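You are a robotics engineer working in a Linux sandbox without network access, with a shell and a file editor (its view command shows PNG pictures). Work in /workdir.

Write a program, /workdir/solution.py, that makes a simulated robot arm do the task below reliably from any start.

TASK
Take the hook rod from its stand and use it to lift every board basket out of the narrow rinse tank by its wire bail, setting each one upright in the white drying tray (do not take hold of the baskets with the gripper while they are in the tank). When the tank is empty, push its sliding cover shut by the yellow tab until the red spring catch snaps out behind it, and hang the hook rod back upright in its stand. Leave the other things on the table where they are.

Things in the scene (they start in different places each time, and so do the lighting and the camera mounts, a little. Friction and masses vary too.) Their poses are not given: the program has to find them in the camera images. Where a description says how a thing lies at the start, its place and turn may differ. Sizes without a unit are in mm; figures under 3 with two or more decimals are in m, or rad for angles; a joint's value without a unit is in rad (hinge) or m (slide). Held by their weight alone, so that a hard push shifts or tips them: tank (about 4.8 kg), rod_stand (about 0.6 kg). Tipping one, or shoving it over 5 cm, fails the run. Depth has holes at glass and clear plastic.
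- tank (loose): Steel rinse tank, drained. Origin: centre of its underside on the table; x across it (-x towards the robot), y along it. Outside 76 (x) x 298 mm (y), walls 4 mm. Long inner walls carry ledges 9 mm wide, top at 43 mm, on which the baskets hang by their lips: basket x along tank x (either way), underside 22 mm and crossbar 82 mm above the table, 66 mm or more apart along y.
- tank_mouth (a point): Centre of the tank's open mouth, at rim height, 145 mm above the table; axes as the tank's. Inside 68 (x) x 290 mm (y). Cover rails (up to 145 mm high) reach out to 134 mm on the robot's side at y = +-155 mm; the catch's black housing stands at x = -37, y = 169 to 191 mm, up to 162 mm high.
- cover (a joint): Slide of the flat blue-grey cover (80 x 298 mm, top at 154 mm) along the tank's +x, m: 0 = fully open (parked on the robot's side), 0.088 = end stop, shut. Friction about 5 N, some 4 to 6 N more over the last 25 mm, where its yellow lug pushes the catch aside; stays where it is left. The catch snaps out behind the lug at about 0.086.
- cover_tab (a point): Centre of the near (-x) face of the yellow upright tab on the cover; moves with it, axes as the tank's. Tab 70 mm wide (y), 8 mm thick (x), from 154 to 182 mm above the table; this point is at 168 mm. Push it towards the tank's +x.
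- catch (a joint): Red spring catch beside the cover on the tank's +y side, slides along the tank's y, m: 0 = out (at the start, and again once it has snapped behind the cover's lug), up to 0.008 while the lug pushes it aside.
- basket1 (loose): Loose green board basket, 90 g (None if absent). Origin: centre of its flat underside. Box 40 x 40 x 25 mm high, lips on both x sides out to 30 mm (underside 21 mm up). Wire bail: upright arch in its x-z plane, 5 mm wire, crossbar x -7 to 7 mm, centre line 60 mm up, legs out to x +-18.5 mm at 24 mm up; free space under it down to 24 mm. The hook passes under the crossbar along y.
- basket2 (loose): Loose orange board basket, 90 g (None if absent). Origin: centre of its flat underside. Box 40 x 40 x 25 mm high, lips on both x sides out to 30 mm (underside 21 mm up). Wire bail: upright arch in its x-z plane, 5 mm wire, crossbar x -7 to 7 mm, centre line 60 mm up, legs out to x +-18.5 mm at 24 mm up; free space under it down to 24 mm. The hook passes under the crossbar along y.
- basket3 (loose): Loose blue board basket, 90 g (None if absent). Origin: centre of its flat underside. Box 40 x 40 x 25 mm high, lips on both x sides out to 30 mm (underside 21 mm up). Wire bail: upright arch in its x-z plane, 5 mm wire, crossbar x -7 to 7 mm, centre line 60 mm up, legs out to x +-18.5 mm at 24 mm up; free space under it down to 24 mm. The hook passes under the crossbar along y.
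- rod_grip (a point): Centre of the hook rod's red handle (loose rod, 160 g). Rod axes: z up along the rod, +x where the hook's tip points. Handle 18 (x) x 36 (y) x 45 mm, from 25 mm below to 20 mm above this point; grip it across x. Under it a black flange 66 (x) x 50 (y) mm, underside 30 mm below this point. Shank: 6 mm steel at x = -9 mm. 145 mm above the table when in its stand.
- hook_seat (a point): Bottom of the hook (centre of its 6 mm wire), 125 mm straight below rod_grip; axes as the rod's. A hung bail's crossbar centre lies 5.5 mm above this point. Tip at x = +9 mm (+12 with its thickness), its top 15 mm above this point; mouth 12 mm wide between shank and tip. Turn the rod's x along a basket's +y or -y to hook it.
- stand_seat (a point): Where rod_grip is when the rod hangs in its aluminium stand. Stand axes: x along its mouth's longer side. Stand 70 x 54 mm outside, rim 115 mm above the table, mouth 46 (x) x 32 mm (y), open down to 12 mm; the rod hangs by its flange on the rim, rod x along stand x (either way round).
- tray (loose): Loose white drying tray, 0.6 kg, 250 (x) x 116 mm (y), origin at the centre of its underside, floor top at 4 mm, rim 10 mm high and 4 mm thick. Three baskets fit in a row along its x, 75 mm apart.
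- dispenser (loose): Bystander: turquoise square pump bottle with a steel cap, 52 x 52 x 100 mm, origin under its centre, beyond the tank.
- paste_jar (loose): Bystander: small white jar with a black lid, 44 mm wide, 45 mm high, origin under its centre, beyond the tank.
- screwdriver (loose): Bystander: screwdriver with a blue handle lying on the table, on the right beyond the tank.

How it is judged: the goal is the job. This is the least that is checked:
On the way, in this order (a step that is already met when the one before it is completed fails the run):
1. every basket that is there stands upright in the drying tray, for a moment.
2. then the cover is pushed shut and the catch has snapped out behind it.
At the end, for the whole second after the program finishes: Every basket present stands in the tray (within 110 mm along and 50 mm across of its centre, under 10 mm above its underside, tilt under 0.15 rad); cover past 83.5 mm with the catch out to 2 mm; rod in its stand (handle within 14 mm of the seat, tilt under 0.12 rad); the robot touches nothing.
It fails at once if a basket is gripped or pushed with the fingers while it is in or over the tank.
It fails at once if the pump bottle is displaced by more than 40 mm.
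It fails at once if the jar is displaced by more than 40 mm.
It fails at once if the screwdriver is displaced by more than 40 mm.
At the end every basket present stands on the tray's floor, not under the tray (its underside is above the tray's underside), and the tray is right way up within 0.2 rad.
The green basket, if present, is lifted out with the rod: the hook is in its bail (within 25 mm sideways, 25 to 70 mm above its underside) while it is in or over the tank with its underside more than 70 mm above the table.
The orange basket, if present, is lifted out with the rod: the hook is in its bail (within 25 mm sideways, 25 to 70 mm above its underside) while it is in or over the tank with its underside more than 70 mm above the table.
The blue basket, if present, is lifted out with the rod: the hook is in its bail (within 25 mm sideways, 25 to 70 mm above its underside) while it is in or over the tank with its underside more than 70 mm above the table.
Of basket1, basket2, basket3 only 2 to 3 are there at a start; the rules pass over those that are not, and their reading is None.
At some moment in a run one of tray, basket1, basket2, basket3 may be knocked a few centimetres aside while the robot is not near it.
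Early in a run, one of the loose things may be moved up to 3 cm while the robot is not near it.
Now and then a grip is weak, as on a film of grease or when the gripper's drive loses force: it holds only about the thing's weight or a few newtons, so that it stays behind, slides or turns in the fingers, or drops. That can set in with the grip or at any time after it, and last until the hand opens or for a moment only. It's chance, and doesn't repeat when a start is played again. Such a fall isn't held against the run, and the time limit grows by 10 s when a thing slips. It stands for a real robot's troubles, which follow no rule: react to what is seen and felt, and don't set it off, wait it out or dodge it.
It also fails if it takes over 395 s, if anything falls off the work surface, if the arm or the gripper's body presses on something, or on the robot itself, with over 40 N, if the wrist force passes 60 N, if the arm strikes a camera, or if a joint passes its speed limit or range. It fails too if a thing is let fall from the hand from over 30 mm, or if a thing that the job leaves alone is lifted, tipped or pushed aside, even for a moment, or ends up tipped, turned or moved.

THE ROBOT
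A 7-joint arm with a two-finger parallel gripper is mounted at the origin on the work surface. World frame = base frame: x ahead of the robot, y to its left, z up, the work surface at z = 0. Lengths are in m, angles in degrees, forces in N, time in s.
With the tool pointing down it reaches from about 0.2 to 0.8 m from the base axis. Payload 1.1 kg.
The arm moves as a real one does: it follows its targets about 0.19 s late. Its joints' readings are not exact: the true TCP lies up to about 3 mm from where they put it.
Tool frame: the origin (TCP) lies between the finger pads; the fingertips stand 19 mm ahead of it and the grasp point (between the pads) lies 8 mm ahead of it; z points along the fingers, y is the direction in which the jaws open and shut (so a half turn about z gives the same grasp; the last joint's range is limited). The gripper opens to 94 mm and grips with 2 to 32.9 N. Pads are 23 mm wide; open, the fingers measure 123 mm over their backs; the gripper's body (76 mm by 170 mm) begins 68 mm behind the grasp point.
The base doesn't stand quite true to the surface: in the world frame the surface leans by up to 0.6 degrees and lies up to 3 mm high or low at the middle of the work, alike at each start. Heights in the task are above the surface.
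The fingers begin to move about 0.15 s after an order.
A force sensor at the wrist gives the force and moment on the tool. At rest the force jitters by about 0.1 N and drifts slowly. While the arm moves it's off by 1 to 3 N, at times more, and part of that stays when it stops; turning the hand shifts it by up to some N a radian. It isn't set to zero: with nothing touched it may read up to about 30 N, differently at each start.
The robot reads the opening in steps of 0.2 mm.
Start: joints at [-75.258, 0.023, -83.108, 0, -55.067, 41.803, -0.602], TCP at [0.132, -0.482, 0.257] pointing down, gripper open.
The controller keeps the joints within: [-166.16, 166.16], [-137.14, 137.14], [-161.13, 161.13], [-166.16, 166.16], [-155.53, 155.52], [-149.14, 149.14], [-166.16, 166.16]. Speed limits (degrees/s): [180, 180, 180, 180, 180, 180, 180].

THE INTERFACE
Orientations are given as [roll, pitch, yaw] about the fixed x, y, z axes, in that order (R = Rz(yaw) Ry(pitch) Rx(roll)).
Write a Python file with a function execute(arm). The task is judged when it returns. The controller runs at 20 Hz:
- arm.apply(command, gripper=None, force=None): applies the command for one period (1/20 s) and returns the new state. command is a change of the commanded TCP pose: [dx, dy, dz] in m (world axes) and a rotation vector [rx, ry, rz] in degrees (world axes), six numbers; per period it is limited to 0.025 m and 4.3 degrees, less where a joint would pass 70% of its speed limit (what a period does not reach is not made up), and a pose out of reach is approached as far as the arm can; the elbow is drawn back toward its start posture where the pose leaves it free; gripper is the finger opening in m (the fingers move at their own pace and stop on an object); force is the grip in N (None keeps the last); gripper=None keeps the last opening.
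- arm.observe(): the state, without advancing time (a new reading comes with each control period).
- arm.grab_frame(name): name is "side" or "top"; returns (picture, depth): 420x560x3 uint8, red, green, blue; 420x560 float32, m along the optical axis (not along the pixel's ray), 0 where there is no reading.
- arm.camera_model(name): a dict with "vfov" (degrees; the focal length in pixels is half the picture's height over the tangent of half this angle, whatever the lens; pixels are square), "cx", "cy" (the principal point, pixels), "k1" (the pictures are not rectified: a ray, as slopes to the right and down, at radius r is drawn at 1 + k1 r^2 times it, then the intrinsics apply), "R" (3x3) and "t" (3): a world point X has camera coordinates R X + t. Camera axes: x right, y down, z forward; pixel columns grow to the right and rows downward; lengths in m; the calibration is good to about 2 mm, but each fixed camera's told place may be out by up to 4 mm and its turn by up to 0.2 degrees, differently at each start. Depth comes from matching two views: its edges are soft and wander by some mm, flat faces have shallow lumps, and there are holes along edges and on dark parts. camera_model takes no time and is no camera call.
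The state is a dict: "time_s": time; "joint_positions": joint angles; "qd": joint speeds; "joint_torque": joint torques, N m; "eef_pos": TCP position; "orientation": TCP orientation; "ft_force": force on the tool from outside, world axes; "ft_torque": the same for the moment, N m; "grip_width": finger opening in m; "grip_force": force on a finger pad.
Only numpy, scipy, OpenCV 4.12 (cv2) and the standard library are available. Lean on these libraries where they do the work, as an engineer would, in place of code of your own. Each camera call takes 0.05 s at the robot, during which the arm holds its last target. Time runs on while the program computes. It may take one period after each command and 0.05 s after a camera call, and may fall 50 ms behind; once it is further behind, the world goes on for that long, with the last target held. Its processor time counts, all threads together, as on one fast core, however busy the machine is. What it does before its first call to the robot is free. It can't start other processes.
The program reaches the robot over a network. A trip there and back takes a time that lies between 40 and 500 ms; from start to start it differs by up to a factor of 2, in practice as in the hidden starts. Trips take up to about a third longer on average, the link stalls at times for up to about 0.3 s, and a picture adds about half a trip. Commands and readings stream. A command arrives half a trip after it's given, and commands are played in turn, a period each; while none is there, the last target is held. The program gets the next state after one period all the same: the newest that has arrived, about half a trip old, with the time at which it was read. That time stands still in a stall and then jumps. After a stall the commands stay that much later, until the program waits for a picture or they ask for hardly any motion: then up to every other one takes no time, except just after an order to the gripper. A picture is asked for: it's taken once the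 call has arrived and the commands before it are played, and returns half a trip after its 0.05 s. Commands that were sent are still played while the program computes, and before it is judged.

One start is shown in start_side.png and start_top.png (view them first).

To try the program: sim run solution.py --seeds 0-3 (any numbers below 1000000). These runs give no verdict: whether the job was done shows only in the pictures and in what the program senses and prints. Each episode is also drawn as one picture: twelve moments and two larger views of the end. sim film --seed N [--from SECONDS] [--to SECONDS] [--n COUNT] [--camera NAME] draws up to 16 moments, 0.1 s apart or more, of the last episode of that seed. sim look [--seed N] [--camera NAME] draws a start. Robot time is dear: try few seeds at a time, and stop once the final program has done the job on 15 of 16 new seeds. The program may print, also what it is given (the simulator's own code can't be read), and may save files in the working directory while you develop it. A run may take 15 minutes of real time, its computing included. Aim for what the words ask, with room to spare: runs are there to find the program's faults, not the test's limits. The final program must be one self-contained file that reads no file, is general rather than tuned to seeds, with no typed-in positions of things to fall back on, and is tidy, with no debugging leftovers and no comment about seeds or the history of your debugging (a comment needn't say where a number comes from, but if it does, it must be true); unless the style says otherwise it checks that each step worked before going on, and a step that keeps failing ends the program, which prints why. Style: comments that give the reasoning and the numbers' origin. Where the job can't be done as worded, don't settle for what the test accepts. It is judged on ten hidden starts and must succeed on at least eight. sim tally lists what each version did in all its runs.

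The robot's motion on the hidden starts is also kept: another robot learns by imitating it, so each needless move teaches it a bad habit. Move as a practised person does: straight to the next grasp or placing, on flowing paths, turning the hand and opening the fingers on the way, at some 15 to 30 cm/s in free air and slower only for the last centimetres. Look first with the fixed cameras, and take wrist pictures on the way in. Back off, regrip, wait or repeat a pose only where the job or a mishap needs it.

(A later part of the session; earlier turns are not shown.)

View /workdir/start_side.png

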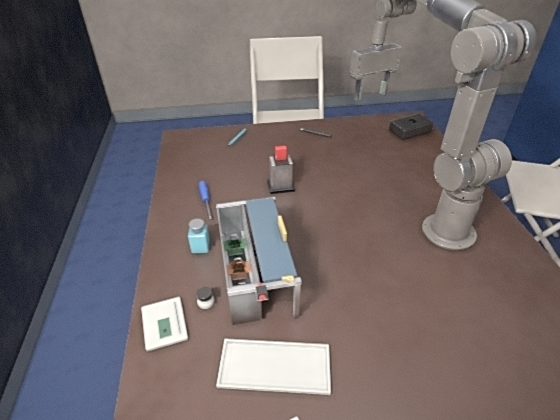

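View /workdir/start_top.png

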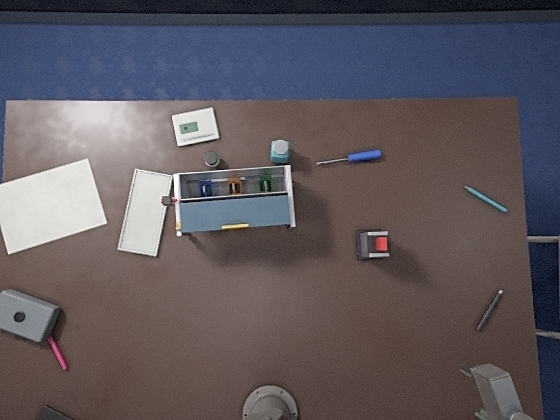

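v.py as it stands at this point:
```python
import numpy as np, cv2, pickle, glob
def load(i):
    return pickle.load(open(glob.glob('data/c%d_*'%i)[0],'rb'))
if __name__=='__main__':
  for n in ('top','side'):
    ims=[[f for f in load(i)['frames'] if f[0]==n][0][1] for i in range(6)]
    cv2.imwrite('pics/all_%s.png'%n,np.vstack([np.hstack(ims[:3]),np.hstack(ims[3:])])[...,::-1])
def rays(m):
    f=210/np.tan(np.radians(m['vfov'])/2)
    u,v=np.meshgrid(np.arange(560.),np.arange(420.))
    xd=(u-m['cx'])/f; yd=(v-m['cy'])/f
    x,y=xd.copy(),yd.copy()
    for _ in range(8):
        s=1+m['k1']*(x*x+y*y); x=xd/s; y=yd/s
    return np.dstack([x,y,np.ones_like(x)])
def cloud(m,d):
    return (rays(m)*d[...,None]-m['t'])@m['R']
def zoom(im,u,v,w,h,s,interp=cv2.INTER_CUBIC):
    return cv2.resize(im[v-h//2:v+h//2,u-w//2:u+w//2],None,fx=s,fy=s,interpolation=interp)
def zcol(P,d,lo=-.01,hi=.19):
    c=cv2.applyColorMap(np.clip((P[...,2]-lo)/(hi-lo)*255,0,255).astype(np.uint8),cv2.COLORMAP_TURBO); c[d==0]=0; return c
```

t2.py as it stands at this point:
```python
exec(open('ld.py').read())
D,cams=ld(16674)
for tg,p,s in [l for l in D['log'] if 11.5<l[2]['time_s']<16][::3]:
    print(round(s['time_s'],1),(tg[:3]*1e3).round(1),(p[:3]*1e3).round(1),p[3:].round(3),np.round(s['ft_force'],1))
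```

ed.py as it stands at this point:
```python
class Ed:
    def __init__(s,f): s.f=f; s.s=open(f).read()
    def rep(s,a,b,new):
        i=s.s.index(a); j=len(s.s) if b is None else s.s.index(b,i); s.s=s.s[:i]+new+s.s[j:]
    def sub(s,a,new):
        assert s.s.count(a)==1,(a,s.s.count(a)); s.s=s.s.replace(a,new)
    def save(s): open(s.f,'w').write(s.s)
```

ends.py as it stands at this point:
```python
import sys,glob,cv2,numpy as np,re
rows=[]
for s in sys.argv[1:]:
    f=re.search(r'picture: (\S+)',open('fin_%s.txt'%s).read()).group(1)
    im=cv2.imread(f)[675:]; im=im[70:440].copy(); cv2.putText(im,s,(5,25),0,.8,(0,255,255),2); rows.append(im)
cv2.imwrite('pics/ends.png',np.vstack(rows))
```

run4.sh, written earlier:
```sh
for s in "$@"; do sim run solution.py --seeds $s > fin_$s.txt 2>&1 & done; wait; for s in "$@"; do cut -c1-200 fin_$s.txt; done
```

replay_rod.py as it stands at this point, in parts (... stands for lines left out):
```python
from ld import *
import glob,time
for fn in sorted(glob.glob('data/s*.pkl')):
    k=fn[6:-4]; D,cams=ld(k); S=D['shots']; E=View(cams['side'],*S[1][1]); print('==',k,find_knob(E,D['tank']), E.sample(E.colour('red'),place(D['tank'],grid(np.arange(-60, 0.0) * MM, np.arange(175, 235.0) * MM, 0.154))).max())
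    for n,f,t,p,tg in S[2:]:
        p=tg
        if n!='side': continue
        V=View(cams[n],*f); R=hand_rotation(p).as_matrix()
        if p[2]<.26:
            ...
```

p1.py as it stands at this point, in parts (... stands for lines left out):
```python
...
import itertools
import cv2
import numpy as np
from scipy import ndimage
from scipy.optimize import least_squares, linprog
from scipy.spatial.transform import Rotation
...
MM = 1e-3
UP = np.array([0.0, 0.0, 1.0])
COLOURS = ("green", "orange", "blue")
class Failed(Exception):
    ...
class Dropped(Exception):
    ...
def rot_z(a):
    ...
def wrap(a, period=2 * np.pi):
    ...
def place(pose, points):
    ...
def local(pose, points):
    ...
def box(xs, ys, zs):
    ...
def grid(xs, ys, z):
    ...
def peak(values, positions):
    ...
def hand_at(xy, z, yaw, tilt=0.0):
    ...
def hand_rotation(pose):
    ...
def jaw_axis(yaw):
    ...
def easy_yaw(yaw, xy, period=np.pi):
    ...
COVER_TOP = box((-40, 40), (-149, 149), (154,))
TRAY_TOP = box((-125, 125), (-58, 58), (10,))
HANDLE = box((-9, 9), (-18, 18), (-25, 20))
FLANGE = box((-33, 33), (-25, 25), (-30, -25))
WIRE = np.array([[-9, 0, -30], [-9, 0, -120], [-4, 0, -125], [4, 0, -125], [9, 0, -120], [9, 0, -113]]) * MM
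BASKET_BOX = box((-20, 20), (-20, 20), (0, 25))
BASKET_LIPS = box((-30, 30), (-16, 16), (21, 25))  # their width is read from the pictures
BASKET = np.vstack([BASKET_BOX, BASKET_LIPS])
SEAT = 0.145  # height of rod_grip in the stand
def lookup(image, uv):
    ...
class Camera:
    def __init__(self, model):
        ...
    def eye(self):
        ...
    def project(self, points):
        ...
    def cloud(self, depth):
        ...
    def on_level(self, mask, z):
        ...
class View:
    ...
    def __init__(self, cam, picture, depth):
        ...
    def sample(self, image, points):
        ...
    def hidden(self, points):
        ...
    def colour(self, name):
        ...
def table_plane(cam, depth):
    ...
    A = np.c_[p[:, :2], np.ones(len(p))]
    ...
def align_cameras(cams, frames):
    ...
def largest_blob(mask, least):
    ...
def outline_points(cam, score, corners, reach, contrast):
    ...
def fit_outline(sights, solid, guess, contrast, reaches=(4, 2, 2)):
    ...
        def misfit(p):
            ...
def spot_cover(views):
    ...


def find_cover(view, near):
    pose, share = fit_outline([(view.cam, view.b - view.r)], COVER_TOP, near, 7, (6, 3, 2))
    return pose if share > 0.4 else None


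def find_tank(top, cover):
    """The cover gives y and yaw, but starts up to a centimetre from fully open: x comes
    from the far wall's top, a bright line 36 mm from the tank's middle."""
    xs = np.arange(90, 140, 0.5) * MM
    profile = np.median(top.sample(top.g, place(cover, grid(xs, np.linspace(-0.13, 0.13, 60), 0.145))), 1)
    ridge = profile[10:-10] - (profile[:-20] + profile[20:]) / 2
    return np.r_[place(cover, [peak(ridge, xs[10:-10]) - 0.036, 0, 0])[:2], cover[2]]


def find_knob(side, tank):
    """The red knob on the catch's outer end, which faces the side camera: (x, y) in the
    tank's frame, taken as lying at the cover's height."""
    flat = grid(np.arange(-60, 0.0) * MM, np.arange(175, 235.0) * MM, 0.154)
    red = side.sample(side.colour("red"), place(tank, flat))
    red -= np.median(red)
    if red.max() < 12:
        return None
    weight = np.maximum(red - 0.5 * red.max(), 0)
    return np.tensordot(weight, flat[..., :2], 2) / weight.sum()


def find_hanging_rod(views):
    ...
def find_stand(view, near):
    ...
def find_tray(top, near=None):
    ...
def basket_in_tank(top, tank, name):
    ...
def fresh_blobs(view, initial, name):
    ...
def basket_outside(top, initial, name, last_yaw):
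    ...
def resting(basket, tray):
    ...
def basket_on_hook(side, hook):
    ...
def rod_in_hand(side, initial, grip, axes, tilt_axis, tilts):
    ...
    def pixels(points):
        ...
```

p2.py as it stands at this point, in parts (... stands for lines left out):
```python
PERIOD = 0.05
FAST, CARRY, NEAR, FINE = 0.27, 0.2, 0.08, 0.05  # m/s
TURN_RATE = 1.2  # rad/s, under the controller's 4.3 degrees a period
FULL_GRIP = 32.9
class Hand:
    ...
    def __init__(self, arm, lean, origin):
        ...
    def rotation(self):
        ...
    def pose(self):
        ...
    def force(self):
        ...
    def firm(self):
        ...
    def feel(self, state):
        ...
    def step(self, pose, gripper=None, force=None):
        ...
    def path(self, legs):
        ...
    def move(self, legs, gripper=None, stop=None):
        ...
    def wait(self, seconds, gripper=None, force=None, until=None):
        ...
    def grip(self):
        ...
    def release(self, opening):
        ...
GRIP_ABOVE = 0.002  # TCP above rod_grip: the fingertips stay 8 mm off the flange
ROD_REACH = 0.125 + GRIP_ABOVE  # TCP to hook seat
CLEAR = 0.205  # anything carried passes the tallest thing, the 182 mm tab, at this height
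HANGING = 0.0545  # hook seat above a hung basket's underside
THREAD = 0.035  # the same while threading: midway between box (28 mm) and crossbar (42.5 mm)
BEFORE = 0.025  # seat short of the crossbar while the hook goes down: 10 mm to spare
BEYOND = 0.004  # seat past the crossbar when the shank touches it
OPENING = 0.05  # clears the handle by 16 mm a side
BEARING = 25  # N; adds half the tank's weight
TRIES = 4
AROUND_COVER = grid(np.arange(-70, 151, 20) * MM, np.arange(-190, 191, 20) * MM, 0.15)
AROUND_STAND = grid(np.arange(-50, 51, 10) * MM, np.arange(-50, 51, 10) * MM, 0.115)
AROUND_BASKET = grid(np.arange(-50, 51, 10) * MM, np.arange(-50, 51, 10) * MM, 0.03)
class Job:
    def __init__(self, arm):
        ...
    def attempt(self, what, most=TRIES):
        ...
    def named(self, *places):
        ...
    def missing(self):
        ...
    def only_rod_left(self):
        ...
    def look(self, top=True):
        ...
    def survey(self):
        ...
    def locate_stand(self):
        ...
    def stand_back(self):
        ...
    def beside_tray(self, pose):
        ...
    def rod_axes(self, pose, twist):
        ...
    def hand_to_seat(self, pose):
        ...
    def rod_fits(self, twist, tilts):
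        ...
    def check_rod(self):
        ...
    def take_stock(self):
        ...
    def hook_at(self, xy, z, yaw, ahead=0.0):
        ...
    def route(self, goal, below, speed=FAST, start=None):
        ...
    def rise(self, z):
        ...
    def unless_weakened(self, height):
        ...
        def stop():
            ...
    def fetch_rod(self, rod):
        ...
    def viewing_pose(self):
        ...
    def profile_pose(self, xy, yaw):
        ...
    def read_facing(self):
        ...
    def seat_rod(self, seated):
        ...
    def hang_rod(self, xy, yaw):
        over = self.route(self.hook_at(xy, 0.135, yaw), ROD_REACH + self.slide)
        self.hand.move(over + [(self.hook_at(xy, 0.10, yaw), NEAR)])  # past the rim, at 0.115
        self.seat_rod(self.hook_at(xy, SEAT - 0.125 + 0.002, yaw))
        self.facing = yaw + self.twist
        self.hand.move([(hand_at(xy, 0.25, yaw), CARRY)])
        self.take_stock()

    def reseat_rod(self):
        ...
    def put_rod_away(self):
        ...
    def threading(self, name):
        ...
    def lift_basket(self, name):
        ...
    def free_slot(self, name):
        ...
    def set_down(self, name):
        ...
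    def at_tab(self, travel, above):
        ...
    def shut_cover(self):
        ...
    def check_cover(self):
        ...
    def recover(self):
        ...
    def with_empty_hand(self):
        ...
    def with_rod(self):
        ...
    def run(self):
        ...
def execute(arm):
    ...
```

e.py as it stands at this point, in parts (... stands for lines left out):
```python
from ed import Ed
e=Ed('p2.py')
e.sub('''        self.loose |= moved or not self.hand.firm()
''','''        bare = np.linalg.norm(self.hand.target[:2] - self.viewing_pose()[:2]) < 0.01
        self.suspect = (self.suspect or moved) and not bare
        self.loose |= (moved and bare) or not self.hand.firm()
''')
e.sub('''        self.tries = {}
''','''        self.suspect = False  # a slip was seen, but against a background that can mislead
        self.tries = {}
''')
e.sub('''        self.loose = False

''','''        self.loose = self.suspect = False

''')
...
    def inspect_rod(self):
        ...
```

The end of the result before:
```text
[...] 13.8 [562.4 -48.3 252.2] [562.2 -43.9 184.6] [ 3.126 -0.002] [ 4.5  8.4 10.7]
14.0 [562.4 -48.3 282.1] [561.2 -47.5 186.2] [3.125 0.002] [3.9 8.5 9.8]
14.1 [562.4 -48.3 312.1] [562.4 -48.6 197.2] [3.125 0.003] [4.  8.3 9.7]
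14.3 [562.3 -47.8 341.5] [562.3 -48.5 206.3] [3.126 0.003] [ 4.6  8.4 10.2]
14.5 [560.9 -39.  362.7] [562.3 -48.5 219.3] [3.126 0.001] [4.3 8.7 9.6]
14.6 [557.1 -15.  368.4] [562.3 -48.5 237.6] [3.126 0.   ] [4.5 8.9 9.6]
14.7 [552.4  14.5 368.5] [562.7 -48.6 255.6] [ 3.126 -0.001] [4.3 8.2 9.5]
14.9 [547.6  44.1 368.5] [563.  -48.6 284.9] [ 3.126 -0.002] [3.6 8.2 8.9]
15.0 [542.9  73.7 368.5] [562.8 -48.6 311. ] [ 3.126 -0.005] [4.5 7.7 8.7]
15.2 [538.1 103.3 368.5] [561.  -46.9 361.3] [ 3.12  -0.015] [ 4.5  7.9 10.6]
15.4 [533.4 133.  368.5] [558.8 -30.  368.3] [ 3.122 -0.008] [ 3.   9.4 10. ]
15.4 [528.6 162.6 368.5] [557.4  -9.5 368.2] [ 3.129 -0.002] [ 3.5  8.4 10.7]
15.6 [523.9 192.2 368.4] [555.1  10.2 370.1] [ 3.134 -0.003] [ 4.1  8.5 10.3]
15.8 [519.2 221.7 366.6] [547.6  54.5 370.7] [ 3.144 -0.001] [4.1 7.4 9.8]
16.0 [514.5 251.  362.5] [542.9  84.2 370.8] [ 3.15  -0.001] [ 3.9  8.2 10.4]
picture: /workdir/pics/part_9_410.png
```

```bash
cd /workdir; sim film --seed 410 --from 13.1 --to 14.6 --n 4 --camera side; cat > t2.py <<E
exec(open('ld.py').read())
from v import zoom
D,cams=ld(16674); sh=D['shots']; V=lambda s:View(cams[s[0]],*s[1])
T,S=V(sh[0]),V(sh[1]); print(f3(find_hanging_rod([T,S])),f3(find_hanging_rod([T])),f3(find_hanging_rod([S])),f3(find_hanging_rod([V(sh[2])])))
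for n in ('top','side'):
    m=Camera(D['models'][n]); print(n,m.eye.round(4),cams[n].eye.round(4),cams[n].depth_scale)
print(f3(find_cover(T,spot_cover([T]))),f3(find_cover(S,spot_cover([T]))))
row=[]
for s in sh:
    if s[0]=='top':
        v=V(s); c=v.cam.project(np.array([.565,-.02,.05])).astype(int); z=zoom(v.picture,c[0],c[1],130,60,6).copy()
        for n in ('green','orange'):
            p=basket_in_tank(v,D['tank'],n)
            if p is not None:
                uv=(v.cam.project(place(p,BASKET_LIPS[1::2]))-c+[65.5,30.5])*6
                cv2.polylines(z,[cv2.convexHull(uv.astype(np.int32))],True,(255,0,255),1)
        row.append(z)
s=sh[-1]; pose=s[4]; c=cams['side'].project(pose[:3]-[0,0,.06]).astype(int); z=zoom(s[1][0],c[0],c[1],100,180,6).copy()
R=hand_rotation(pose).as_matrix(); ax=R@np.diag([1,-1,-1])@rot_z(np.pi/2)
for part in (FLANGE,WIRE):
    uv=(cams['side'].project(pose[:3]+.002*R[:,2]+part@ax.T)-c+[50.5,90.5])*6
    for u in uv.astype(int): cv2.circle(z,tuple(map(int,u)),3,(0,255,0),-1)
cv2.imwrite('pics/a.png',np.hstack([np.vstack(row),z])[...,::-1])
E
python3 t2.py
```

View /workdir/pics/a.png

View /workdir/pics/part_10_410.png

```text
picture: /workdir/pics/part_10_410.png
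[ 471.9 -393.1   70.4] [ 471.4 -392.9   68.4] [ 472.2 -393.7   41.2] [ 472.4 -393.8   44.4]
top [ 0.4538 -0.0039  1.2838] [0.4525 0.005  1.287 ] 1.0037019169732844
side [0.6516 0.8213 0.8937] [0.6465 0.8329 0.8898] 0.9946934776203952
[501.4 -39.2  -1. ] [501.4 -39.2  -0.8]
```

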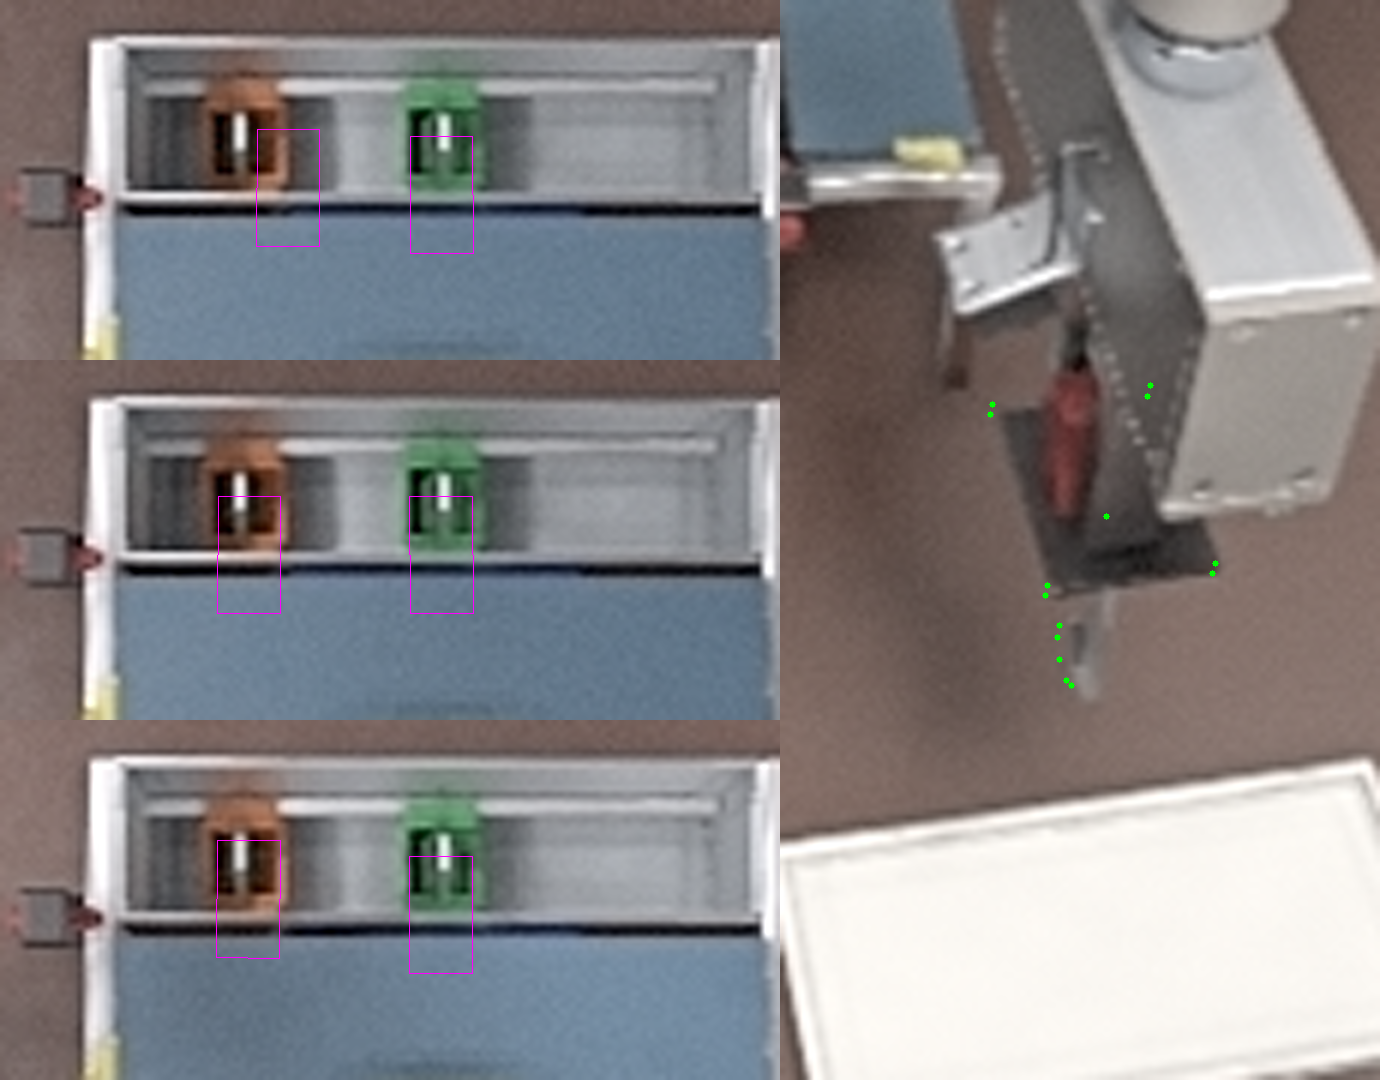

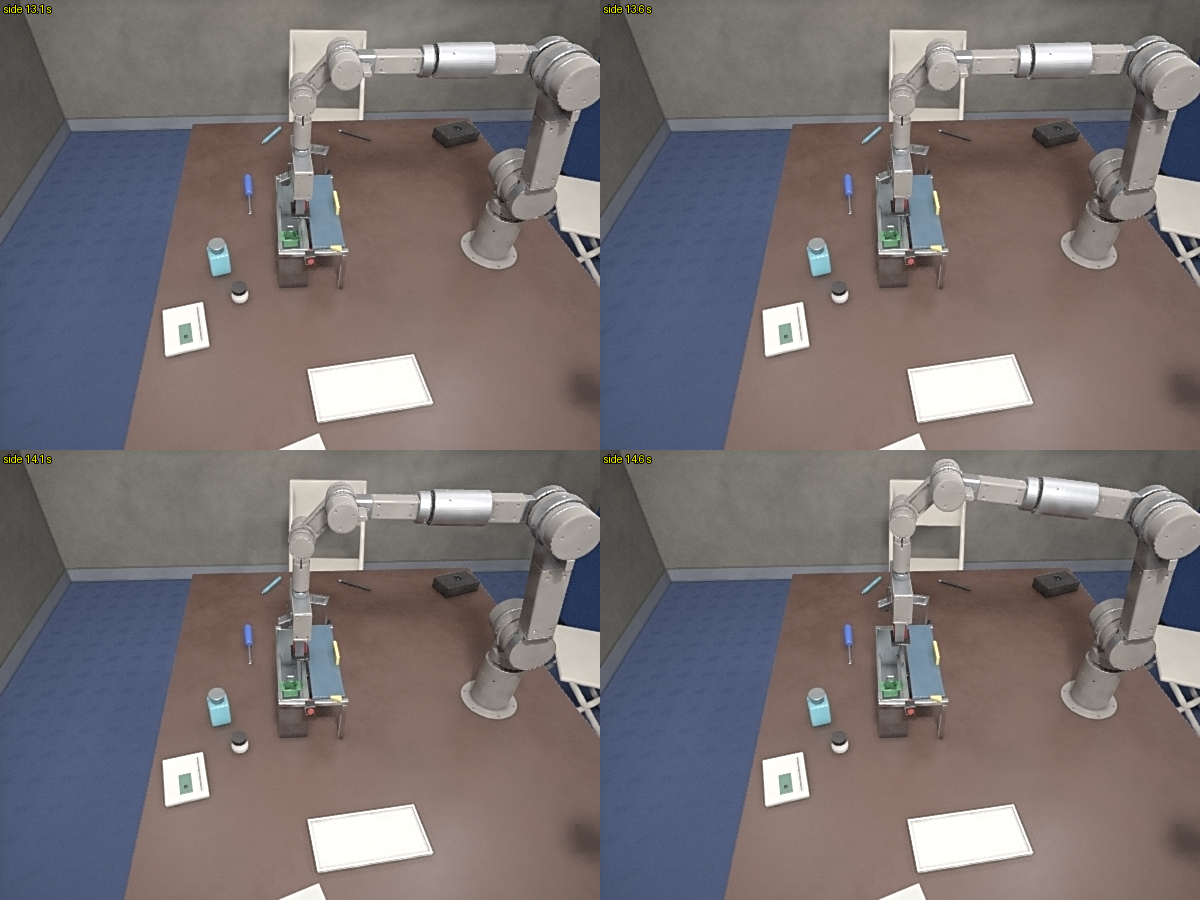

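```bash
cd /workdir; cat > t2.py <<'E'
exec(open('ld.py').read())
import glob,re,warnings
warnings.simplefilter('ignore')
G=[];H=[]
for f in sorted(glob.glob('data/s*.pkl')):
    k=re.findall(r'\d+',f)[0]; D,cams=ld(k); T=View(cams['top'],*D['shots'][0][1]); S=View(cams['side'],*D['shots'][1][1])
    cover=find_cover(T,spot_cover([T,S])); tank=find_tank(T,cover)
    xs=np.arange(80,150,.5)*MM; P=place(cover,grid(xs,np.linspace(-.13,.13,60),.145))
    g=np.median(T.sample(T.g,P),1); hh=np.nan_to_num(T.height,nan=.07); h=np.median(T.sample(hh,P),1)
    hi=xs[h>.1].max() if (h>.1).any() else 0
    w=local(cover,tank)[0]+.036
    print(k.rjust(6),'wall %.1f'%(w*1e3),'high until %.1f'%(hi*1e3),'diff %.1f'%((hi-w)*1e3),'hmax %.3f'%h.max(),'x %.2f'%cover[0])
    G.append(g); H.append(h*1700)
im=np.hstack([np.array(G),np.array(H)]); cv2.imwrite('pics/a.png',cv2.resize(np.clip(im,0,255).astype(np.uint8),None,fx=4,fy=16,interpolation=cv2.INTER_NEAREST))
E
python3 t2.py
```

View /workdir/pics/a.png

```text
 10343 wall 117.0 high until 0.0 diff -117.0 hmax 0.094 x 0.47
  1225 wall 118.9 high until 114.0 diff -4.9 hmax 0.100 x 0.49
 14124 wall 115.8 high until 111.0 diff -4.8 hmax 0.104 x 0.51
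 15001 wall 113.6 high until 110.5 diff -3.1 hmax 0.107 x 0.55
 16674 wall 101.3 high until 115.5 diff 14.2 hmax 0.105 x 0.50
 18496 wall 123.4 high until 120.5 diff -2.9 hmax 0.115 x 0.60
 18585 wall 120.6 high until 116.0 diff -4.6 hmax 0.118 x 0.63
 19276 wall 122.6 high until 118.0 diff -4.6 hmax 0.101 x 0.47
 19706 wall 114.0 high until 111.5 diff -2.5 hmax 0.105 x 0.52
 20297 wall 114.3 high until 109.5 diff -4.8 hmax 0.113 x 0.61
 20798 wall 120.2 high until 116.0 diff -4.2 hmax 0.105 x 0.51
 22265 wall 122.9 high until 120.0 diff -2.9 hmax 0.112 x 0.57
 23408 wall 122.2 high until 119.5 diff -2.7 hmax 0.112 x 0.60
 26564 wall 122.8 high until 119.5 diff -3.3 hmax 0.113 x 0.56
 27979 wall 111.8 high until 0.0 diff -111.8 hmax 0.096 x 0.49
  3008 wall 115.9 high until 113.0 diff -2.9 hmax 0.111 x 0.58
 31935 wall 112.5 high until 0.0 diff -112.5 hmax 0.085 x 0.46
 33049 wall 119.8 high until 118.5 diff -1.3 hmax 0.115 x 0.59
 34281 wall 121.7 high until 120.0 diff -1.7 hmax 0.110 x 0.56
 34500 wall 113.1 high until 110.5 diff -2.6 hmax 0.111 x 0.56
 34843 wall 122.1 high until 119.0 diff -3.1 hmax 0.111 x 0.55
 35392 wall 111.8 high until 107.0 diff -4.8 hmax 0.100 x 0.50
 40335 wall 116.9 high until 113.5 diff -3.4 hmax 0.108 x 0.58
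 42354 wall 123.0 high until 120.0 diff -3.0 hmax 0.109 x 0.54
  4503 wall 112.7 high until 110.5 diff -2.2 hmax 0.108 x 0.57
  5178 wall 115.4 high until 111.5 diff -3.9 hmax 0.112 x 0.57
  5180 wall 122.8 high until 0.0 diff -122.8 hmax 0.091 x 0.47
  5683 wall 114.0 high until 112.5 diff -1.5 hmax 0.101 x 0.51
  6235 wall 114.7 high until 110.0 diff -4.7 hmax 0.105 x 0.49
  6257 wall 122.5 high until 121.0 diff -1.5 hmax 0.119 x 0.60
  6448 wall 116.0 high until 114.5 diff -1.5 hmax 0.114 x 0.58
  8269 wall 118.7 high until 114.5 diff -4.2 hmax 0.109 x 0.55
  8389 wall 124.2 high until 120.0 diff -4.2 hmax 0.105 x 0.51
```

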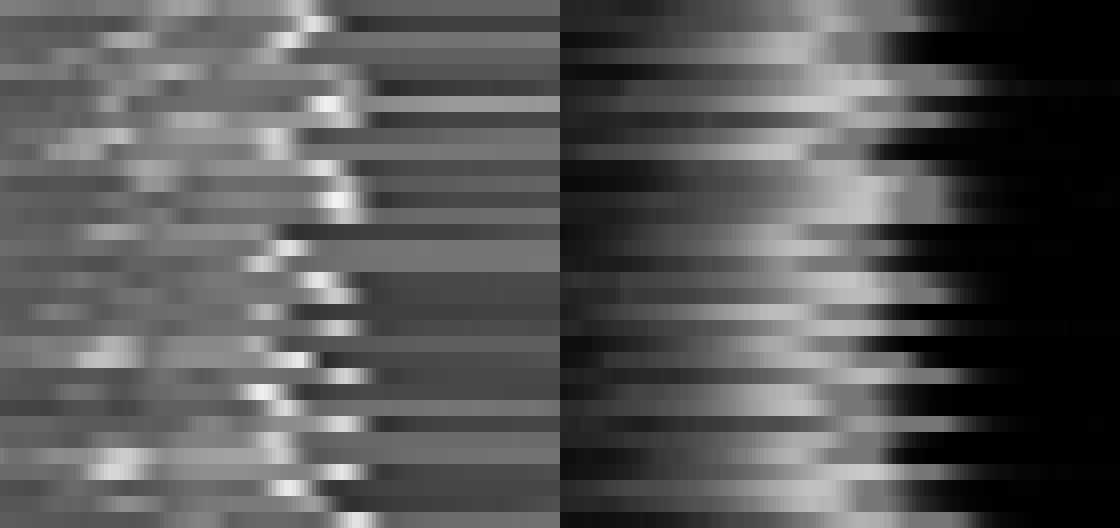

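```bash
cd /workdir; cat > e.py <<'E'
from ed import Ed
e=Ed('p1.py')
e.rep('def find_tank','def find_knob','''def find_tank(top, cover):
    """The cover gives y and yaw, but starts some way from fully open: x comes from the far
    wall's top, a bright line 36 mm from the tank's middle.

    The ledge below can be brighter. The depth, too soft to place the wall, tells the two
    apart: it is highest just inside the wall's top.
    """
    xs = np.arange(90, 145, 0.5) * MM
    across = place(cover, grid(xs, np.linspace(-0.13, 0.13, 60), 0.145))
    light, height = [np.median(top.sample(image, across), 1) for image in (top.g, np.nan_to_num(top.height))]
    ridge = light[10:-10] - (light[:-20] + light[20:]) / 2
    possible = abs(xs[10:-10] - xs[np.argmax(height)] - 0.007) < 0.010
    return np.r_[place(cover, [peak(ridge[possible], xs[10:-10][possible]) - 0.036, 0, 0])[:2], cover[2]]


''')
e.save()
e=Ed('p2.py')
e.sub('''        elif where == "tank" and self.tries[f"hook the {name} basket"] % 2 == 0:
            self.loose = True  # two misses: the rod is not where it is thought to be
''','''        elif lifted and where == "tank":
            self.misses += 1
            self.loose |= self.misses % 2 == 0  # the rod may not be where it is thought to be
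''')
e.sub('''        self.facing = yaw + self.twist
''','''        self.facing = None if self.misses else yaw + self.twist  # a miss casts doubt on it
''')
e.sub('''        self.tries = {}
''','''        self.tries, self.misses = {}, 0
''')
e.save()
E
python3 e.py; cat > t2.py <<'E'
exec(open('v23.py').read()); old=find_tank
exec(open('ld.py').read())
import glob,re
worst=0;gaps=[]
for f in sorted(glob.glob('data/s*.pkl')):
    k=re.findall(r'\d+',f)[0]; D,cams=ld(k); out=[]
    for i,s in enumerate([s for s in D['shots'] if s[0]=='top'][:6]):
        T=View(cams['top'],*s[1])
        if i==0: c0=cover=find_cover(T,spot_cover([T,View(cams['side'],*D['shots'][1][1])]))
        else:
            if T.hidden(place(c0,AROUND_COVER)): continue
            cover=find_cover(T,c0)
            if cover is None or np.linalg.norm(cover-c0)>.02: continue
        t=find_tank(T,cover); w=local(cover,t)[0]+.036
        xs=np.arange(90,145,.5)*MM; h=np.median(T.sample(np.nan_to_num(T.height),place(cover,grid(xs,np.linspace(-.13,.13,60),.145))),1)
        gaps.append((w-xs[np.argmax(h)])*1e3); out.append('%.1f(%+.1f)'%(w*1e3,(t-old(T,cover))[0]*1e3))
        if i==0: b=[round(local(t,p)[0]*1e3,1) for p in (basket_in_tank(T,t,n) for n in COLOURS) if p is not None]
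    print(k.rjust(6),*out,'| basket x',*b)
print(min(gaps),max(gaps),np.mean(gaps))
E
python3 t2.py
```

```text
 10343 117.0(+0.0) 116.9(+0.0) 117.3(+0.0) 117.3(+0.0) 117.1(+0.0) 117.1(+0.0) | basket x 1.8 -0.2 0.2
  1225 118.9(+0.0) 118.9(+0.0) 118.8(+0.0) 118.8(+0.0) 118.8(+0.0) 118.9(+0.0) | basket x 1.4 -3.6 1.1
 14124 115.8(+0.0) 115.6(+0.0) | basket x 1.4 -0.7
 15001 113.6(+0.0) 113.5(+0.0) 113.7(+0.0) 113.6(+0.0) 113.4(+0.0) | basket x -2.6 0.7
 16674 120.7(+19.5) 120.8(+19.4) 121.1(+19.7) | basket x 2.5 1.7
 18496 123.4(+0.0) 123.6(+0.0) 123.3(+0.0) 123.6(+0.0) 123.4(+0.0) 123.4(+0.0) | basket x -2.2 -1.9 -0.4
 18585 120.6(+0.0) 120.2(+0.0) 120.6(+0.0) 120.2(+0.0) 120.6(+0.0) 120.3(+0.0) | basket x -1.6 -1.1 -4.0
 19276 122.6(+0.0) 122.6(+0.0) 122.5(+0.0) 122.8(+0.0) 122.8(+0.0) | basket x -1.2 -0.7 0.4
 19706 114.0(+0.0) 113.9(+0.0) 114.1(+0.0) 114.1(+0.0) 114.2(+0.0) | basket x 0.8 -1.8 -0.6
 20297 114.3(+0.0) 114.2(+0.0) 114.3(+0.0) 114.4(+0.0) | basket x 0.0 1.7
 20798 120.2(+0.0) 120.3(+0.0) 119.8(+0.0) 119.8(+0.0) 119.7(+0.0) | basket x -1.6 -0.2
 22265 122.9(+0.0) 122.9(+0.0) 122.9(+0.0) 122.9(+0.0) 122.9(+0.0) | basket x -1.8 -3.4
 23408 122.2(+0.0) 121.9(+0.0) 121.8(+0.0) 121.9(+0.0) 122.1(+0.0) 122.3(+0.0) | basket x 1.1 -2.2 2.2
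 26564 122.8(+0.0) 123.0(+0.0) 122.7(+0.0) 122.7(+0.0) 122.7(+0.0) 122.8(+0.0) | basket x 1.6 2.9 0.9
 27979 111.8(+0.0) 111.9(+0.0) 111.7(+0.0) 111.1(+16.1) 111.9(+0.0) 111.7(+0.0) | basket x -1.8 0.0
  3008 115.9(+0.0) 115.9(+0.0) | basket x -1.0 -3.8
 31935 112.5(+0.0) 112.5(+0.0) | basket x -0.1 -1.9 1.0
 33049 119.8(+0.0) 119.7(+0.0) 119.8(+0.0) 119.8(+0.0) 119.9(+0.0) 119.9(+0.0) | basket x -1.4 -1.0 0.4
 34281 121.7(+0.0) 121.6(+0.0) 121.7(+0.0) 121.6(+0.0) 121.6(+0.0) | basket x -1.9 -2.5 1.8
 34500 113.1(+0.0) 113.3(+0.0) 113.2(+0.0) 113.4(+0.0) | basket x -3.2 -0.1
 34843 122.1(+0.0) 122.0(+0.0) 122.0(+0.0) 122.2(+0.0) 122.2(+0.0) | basket x 1.9 -4.0 -1.1
 35392 111.8(+0.0) 111.8(+0.0) 111.8(+0.0) 111.8(+0.0) 111.6(+0.0) 111.8(+0.0) | basket x 0.7 -4.0
 40335 116.9(+0.0) 116.9(+0.0) 117.0(+0.0) 117.1(+0.0) | basket x 1.2 -3.7
 42354 123.0(+0.0) 123.1(+0.0) | basket x -0.4 0.8 1.3
  4503 112.7(+0.0) 113.1(+0.0) 112.7(+0.0) 112.9(+0.0) 113.0(+0.0) | basket x -2.4 -1.6
  5178 115.4(+0.0) 115.4(+0.0) 115.3(+0.0) 115.3(+0.0) 115.4(+0.0) 115.3(+0.0) | basket x -1.4 -2.2 -0.2
  5180 122.8(+0.0) 122.7(+0.0) 122.9(+0.0) 122.9(+0.0) 122.9(+0.0) 122.9(+0.0) | basket x -0.5 -0.9 -1.0
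  5683 114.0(+0.0) 114.0(+0.0) 114.1(+0.0) 114.0(+0.0) 114.3(+0.0) 114.3(+0.0) | basket x -1.0 0.4 1.4
  6235 114.7(+0.0) 115.0(+0.0) 115.1(+0.0) 114.8(+0.0) 114.8(+0.0) | basket x -1.2 -0.3
  6257 122.5(+0.0) 122.5(+0.0) 122.5(+0.0) 122.4(+0.0) 122.5(+0.0) | basket x 0.0 -0.1
  6448 116.0(+0.0) 116.0(+0.0) 116.0(+0.0) 116.0(+0.0) 116.1(+0.0) | basket x 1.9 -2.5 0.7
  8269 118.7(+0.0) 118.8(+0.0) 118.9(+0.0) 118.8(+0.0) 118.7(+0.0) 118.9(+0.0) | basket x -0.5 -2.9 1.5
  8389 124.2(+0.0) 124.2(+0.0) 124.2(+0.0) 124.2(+0.0) 124.2(+0.0) | basket x -1.7 0.5
2.253763303160669 9.053425844758808 5.319784789898583
```

```bash
cd /workdir; cat p1.py p2.py > solution.py; awk 'length>120' solution.py; sh run4.sh 410 500 501 502; python3 ends.py 410 500 501 502
```

View /workdir/pics/ends.png

```text
seed 410: ran (59.02 s, 0.94 s of it while the program computed)
  peaks (forces smoothed over 0.04 s; joint_speed as a share of its limit): {'wrist_N': 33.8, 'joint_speed': 0.45}
  printed:
      1.4 s: take the rod
      6.5 s: take the rod
     12.8 s: hook the green basket
     21.4 s: set the green basket down
     26.8 s: hook the orange basket
     34.5 s: set the orange basket down
     41.0 s: shut the cover
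     50.8 s: hang the rod
    Done: baskets in the tray, cover latched, rod in its stand.
seed 410 drawn, picture: /workdir/pics/film_90_410.png
1 run
seed 500: ran (54.89 s, 0.99 s of it while the program computed)
  peaks (forces smoothed over 0.04 s; joint_speed as a share of its limit): {'wrist_N': 31.51, 'joint_speed': 0.44}
  printed:
      1.3 s: take the rod
     10.3 s: hook the green basket
     18.3 s: set the green basket down
     23.1 s: hook the orange basket
     30.9 s: set the orange basket down
     36.9 s: shut the cover
     46.5 s: hang the rod
    Done: baskets in the tray, cover latched, rod in its stand.
seed 500 drawn, picture: /workdir/pics/film_91_500.png
1 run
seed 501: ran (57.83 s, 1.05 s of it while the program computed)
  peaks (forces smoothed over 0.04 s; joint_speed as a share of its limit): {'wrist_N': 31.99, 'joint_speed': 0.47}
  printed:
      1.0 s: take the rod
     10.4 s: hook the orange basket
     17.5 s: hook the green basket
     24.1 s: set the green basket down
     28.4 s: hook the orange basket
     36.1 s: set the orange basket down
     41.2 s: shut the cover
     50.6 s: hang the rod
    Done: baskets in the tray, cover latched, rod in its stand.
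seed 501 drawn, picture: /workdir/pics/film_89_501.png
1 run
seed 502: ran (65.18 s, 1.27 s of it while the program computed)
  peaks (forces smoothed over 0.04 s; joint_speed as a share of its limit): {'wrist_N': 29.89, 'joint_speed': 0.4}
  printed:
      1.1 s: take the rod
     10.6 s: hook the green basket
     18.4 s: set the green basket down
     22.9 s: hook the blue basket
     30.3 s: set the blue basket down
     34.9 s: hook the orange basket
     42.9 s: set the orange basket down
     48.4 s: shut the cover
     57.7 s: hang the rod
    Done: baskets in the tray, cover latched, rod in its stand.
seed 502 drawn, picture: /workdir/pics/film_88_502.png
1 run
```

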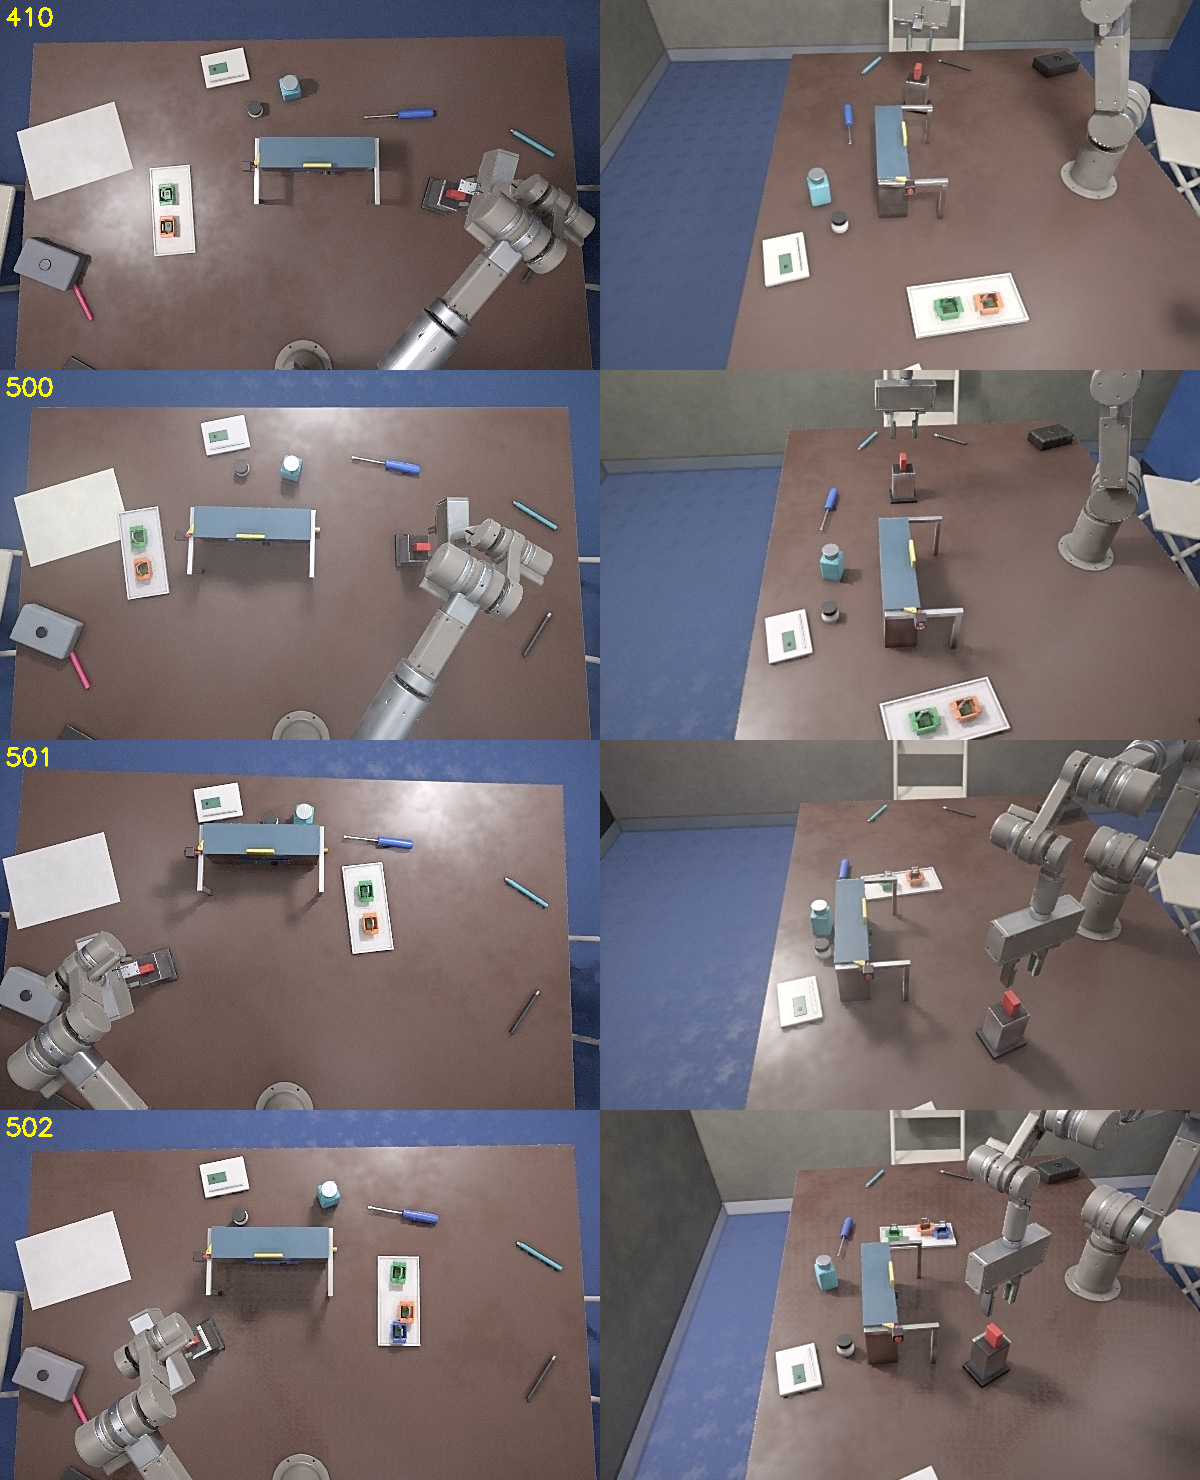

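```bash
cd /workdir; f=$(sim film --seed 501 --from 8 --to 18 --n 6 --camera top | awk '{print $2}'); cp $f pics/a.png; sh run4.sh 503 504 505 506; python3 ends.py 503 504 505 506
```

View /workdir/pics/a.png

View /workdir/pics/ends.png

```text
seed 503: stopped at 3.48 s: the program stopped with an error, or used up its computing time (3.48 s, 0.12 s of it while the program computed)
  peaks (forces smoothed over 0.04 s; joint_speed as a share of its limit): {'wrist_N': 0.77, 'joint_speed': 0.19}
  printed:
    Traceback (most recent call last):
      File "/workdir/solution.py", line 1124, in execute
        Job(arm).run()
        ~~~~~~~~~~~~^^
      File "/workdir/solution.py", line 1116, in run
        elif self.with_empty_hand():
             ~~~~~~~~~~~~~~~~~~~~^^
      File "/workdir/solution.py", line 1082, in with_empty_hand
        self.fetch_rod(rod)
        ~~~~~~~~~~~~~~^^^^^
      File "/workdir/solution.py", line 808, in fetch_rod
        self.stand_back()
        ~~~~~~~~~~~~~~~^^
      File "/workdir/solution.py", line 694, in stand_back
        hand.move(self.route(goal, ROD_REACH + HANGING if hand.holding else 0.03))
                  ~~~~~~~~~~^^^^^^^^^^^^^^^^^^^^^^^^^^^^^^^^^^^^^^^^^^^^^^^^^^^^^
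      File "/workdir/solution.py", line 768, in route
        np.linalg.norm(poses[:, :2] - self.grasp[:2], axis=1) < 0.035 + room],
                                      ~~~~~~~~~~^^^^
    TypeError: 'NoneType' object is not subscriptable
      0.9 s: take the rod
seed 503 drawn, picture: /workdir/pics/film_93_503.png
1 run
seed 504: ran (62.15 s, 1.32 s of it while the program computed)
  peaks (forces smoothed over 0.04 s; joint_speed as a share of its limit): {'wrist_N': 31.5, 'joint_speed': 0.45}
  printed:
      0.8 s: take the rod
      8.3 s: hook the orange basket
     16.1 s: set the orange basket down
     20.6 s: hook the blue basket
     27.5 s: set the blue basket down
     32.0 s: hook the green basket
     39.7 s: set the green basket down
     45.4 s: shut the cover
     54.5 s: hang the rod
    Done: baskets in the tray, cover latched, rod in its stand.
seed 504 drawn, picture: /workdir/pics/film_94_504.png
1 run
seed 505: ran (113.57 s, 2.2 s of it while the program computed)
  peaks (forces smoothed over 0.04 s; joint_speed as a share of its limit): {'wrist_N': 32.17, 'joint_speed': 0.37}
  printed:
      0.9 s: take the rod
     10.4 s: hook the blue basket
     17.9 s: set the blue basket down
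     22.1 s: hook the orange basket
     29.5 s: set the orange basket down
     34.0 s: hook the green basket
     42.2 s: set the green basket down
     47.4 s: shut the cover
     56.5 s: shut the cover
     64.7 s: re-seat the rod
     72.9 s: take the rod
     80.0 s: shut the cover
     88.1 s: shut the cover
     96.5 s: re-seat the rod
    104.8 s: take the rod
    Stopped: could not shut the cover in 4 tries.
seed 505 drawn, picture: /workdir/pics/film_92_505.png
1 run
seed 506: ran (64.98 s, 1.26 s of it while the program computed)
  peaks (forces smoothed over 0.04 s; joint_speed as a share of its limit): {'wrist_N': 33.1, 'joint_speed': 0.46}
  printed:
      0.8 s: take the rod
     11.2 s: hook the green basket
     19.1 s: set the green basket down
     23.4 s: hook the orange basket
     30.5 s: set the orange basket down
     34.9 s: hook the blue basket
     42.9 s: set the blue basket down
     48.3 s: shut the cover
     57.4 s: hang the rod
    Done: baskets in the tray, cover latched, rod in its stand.
seed 506 drawn, picture: /workdir/pics/film_95_506.png
1 run
```

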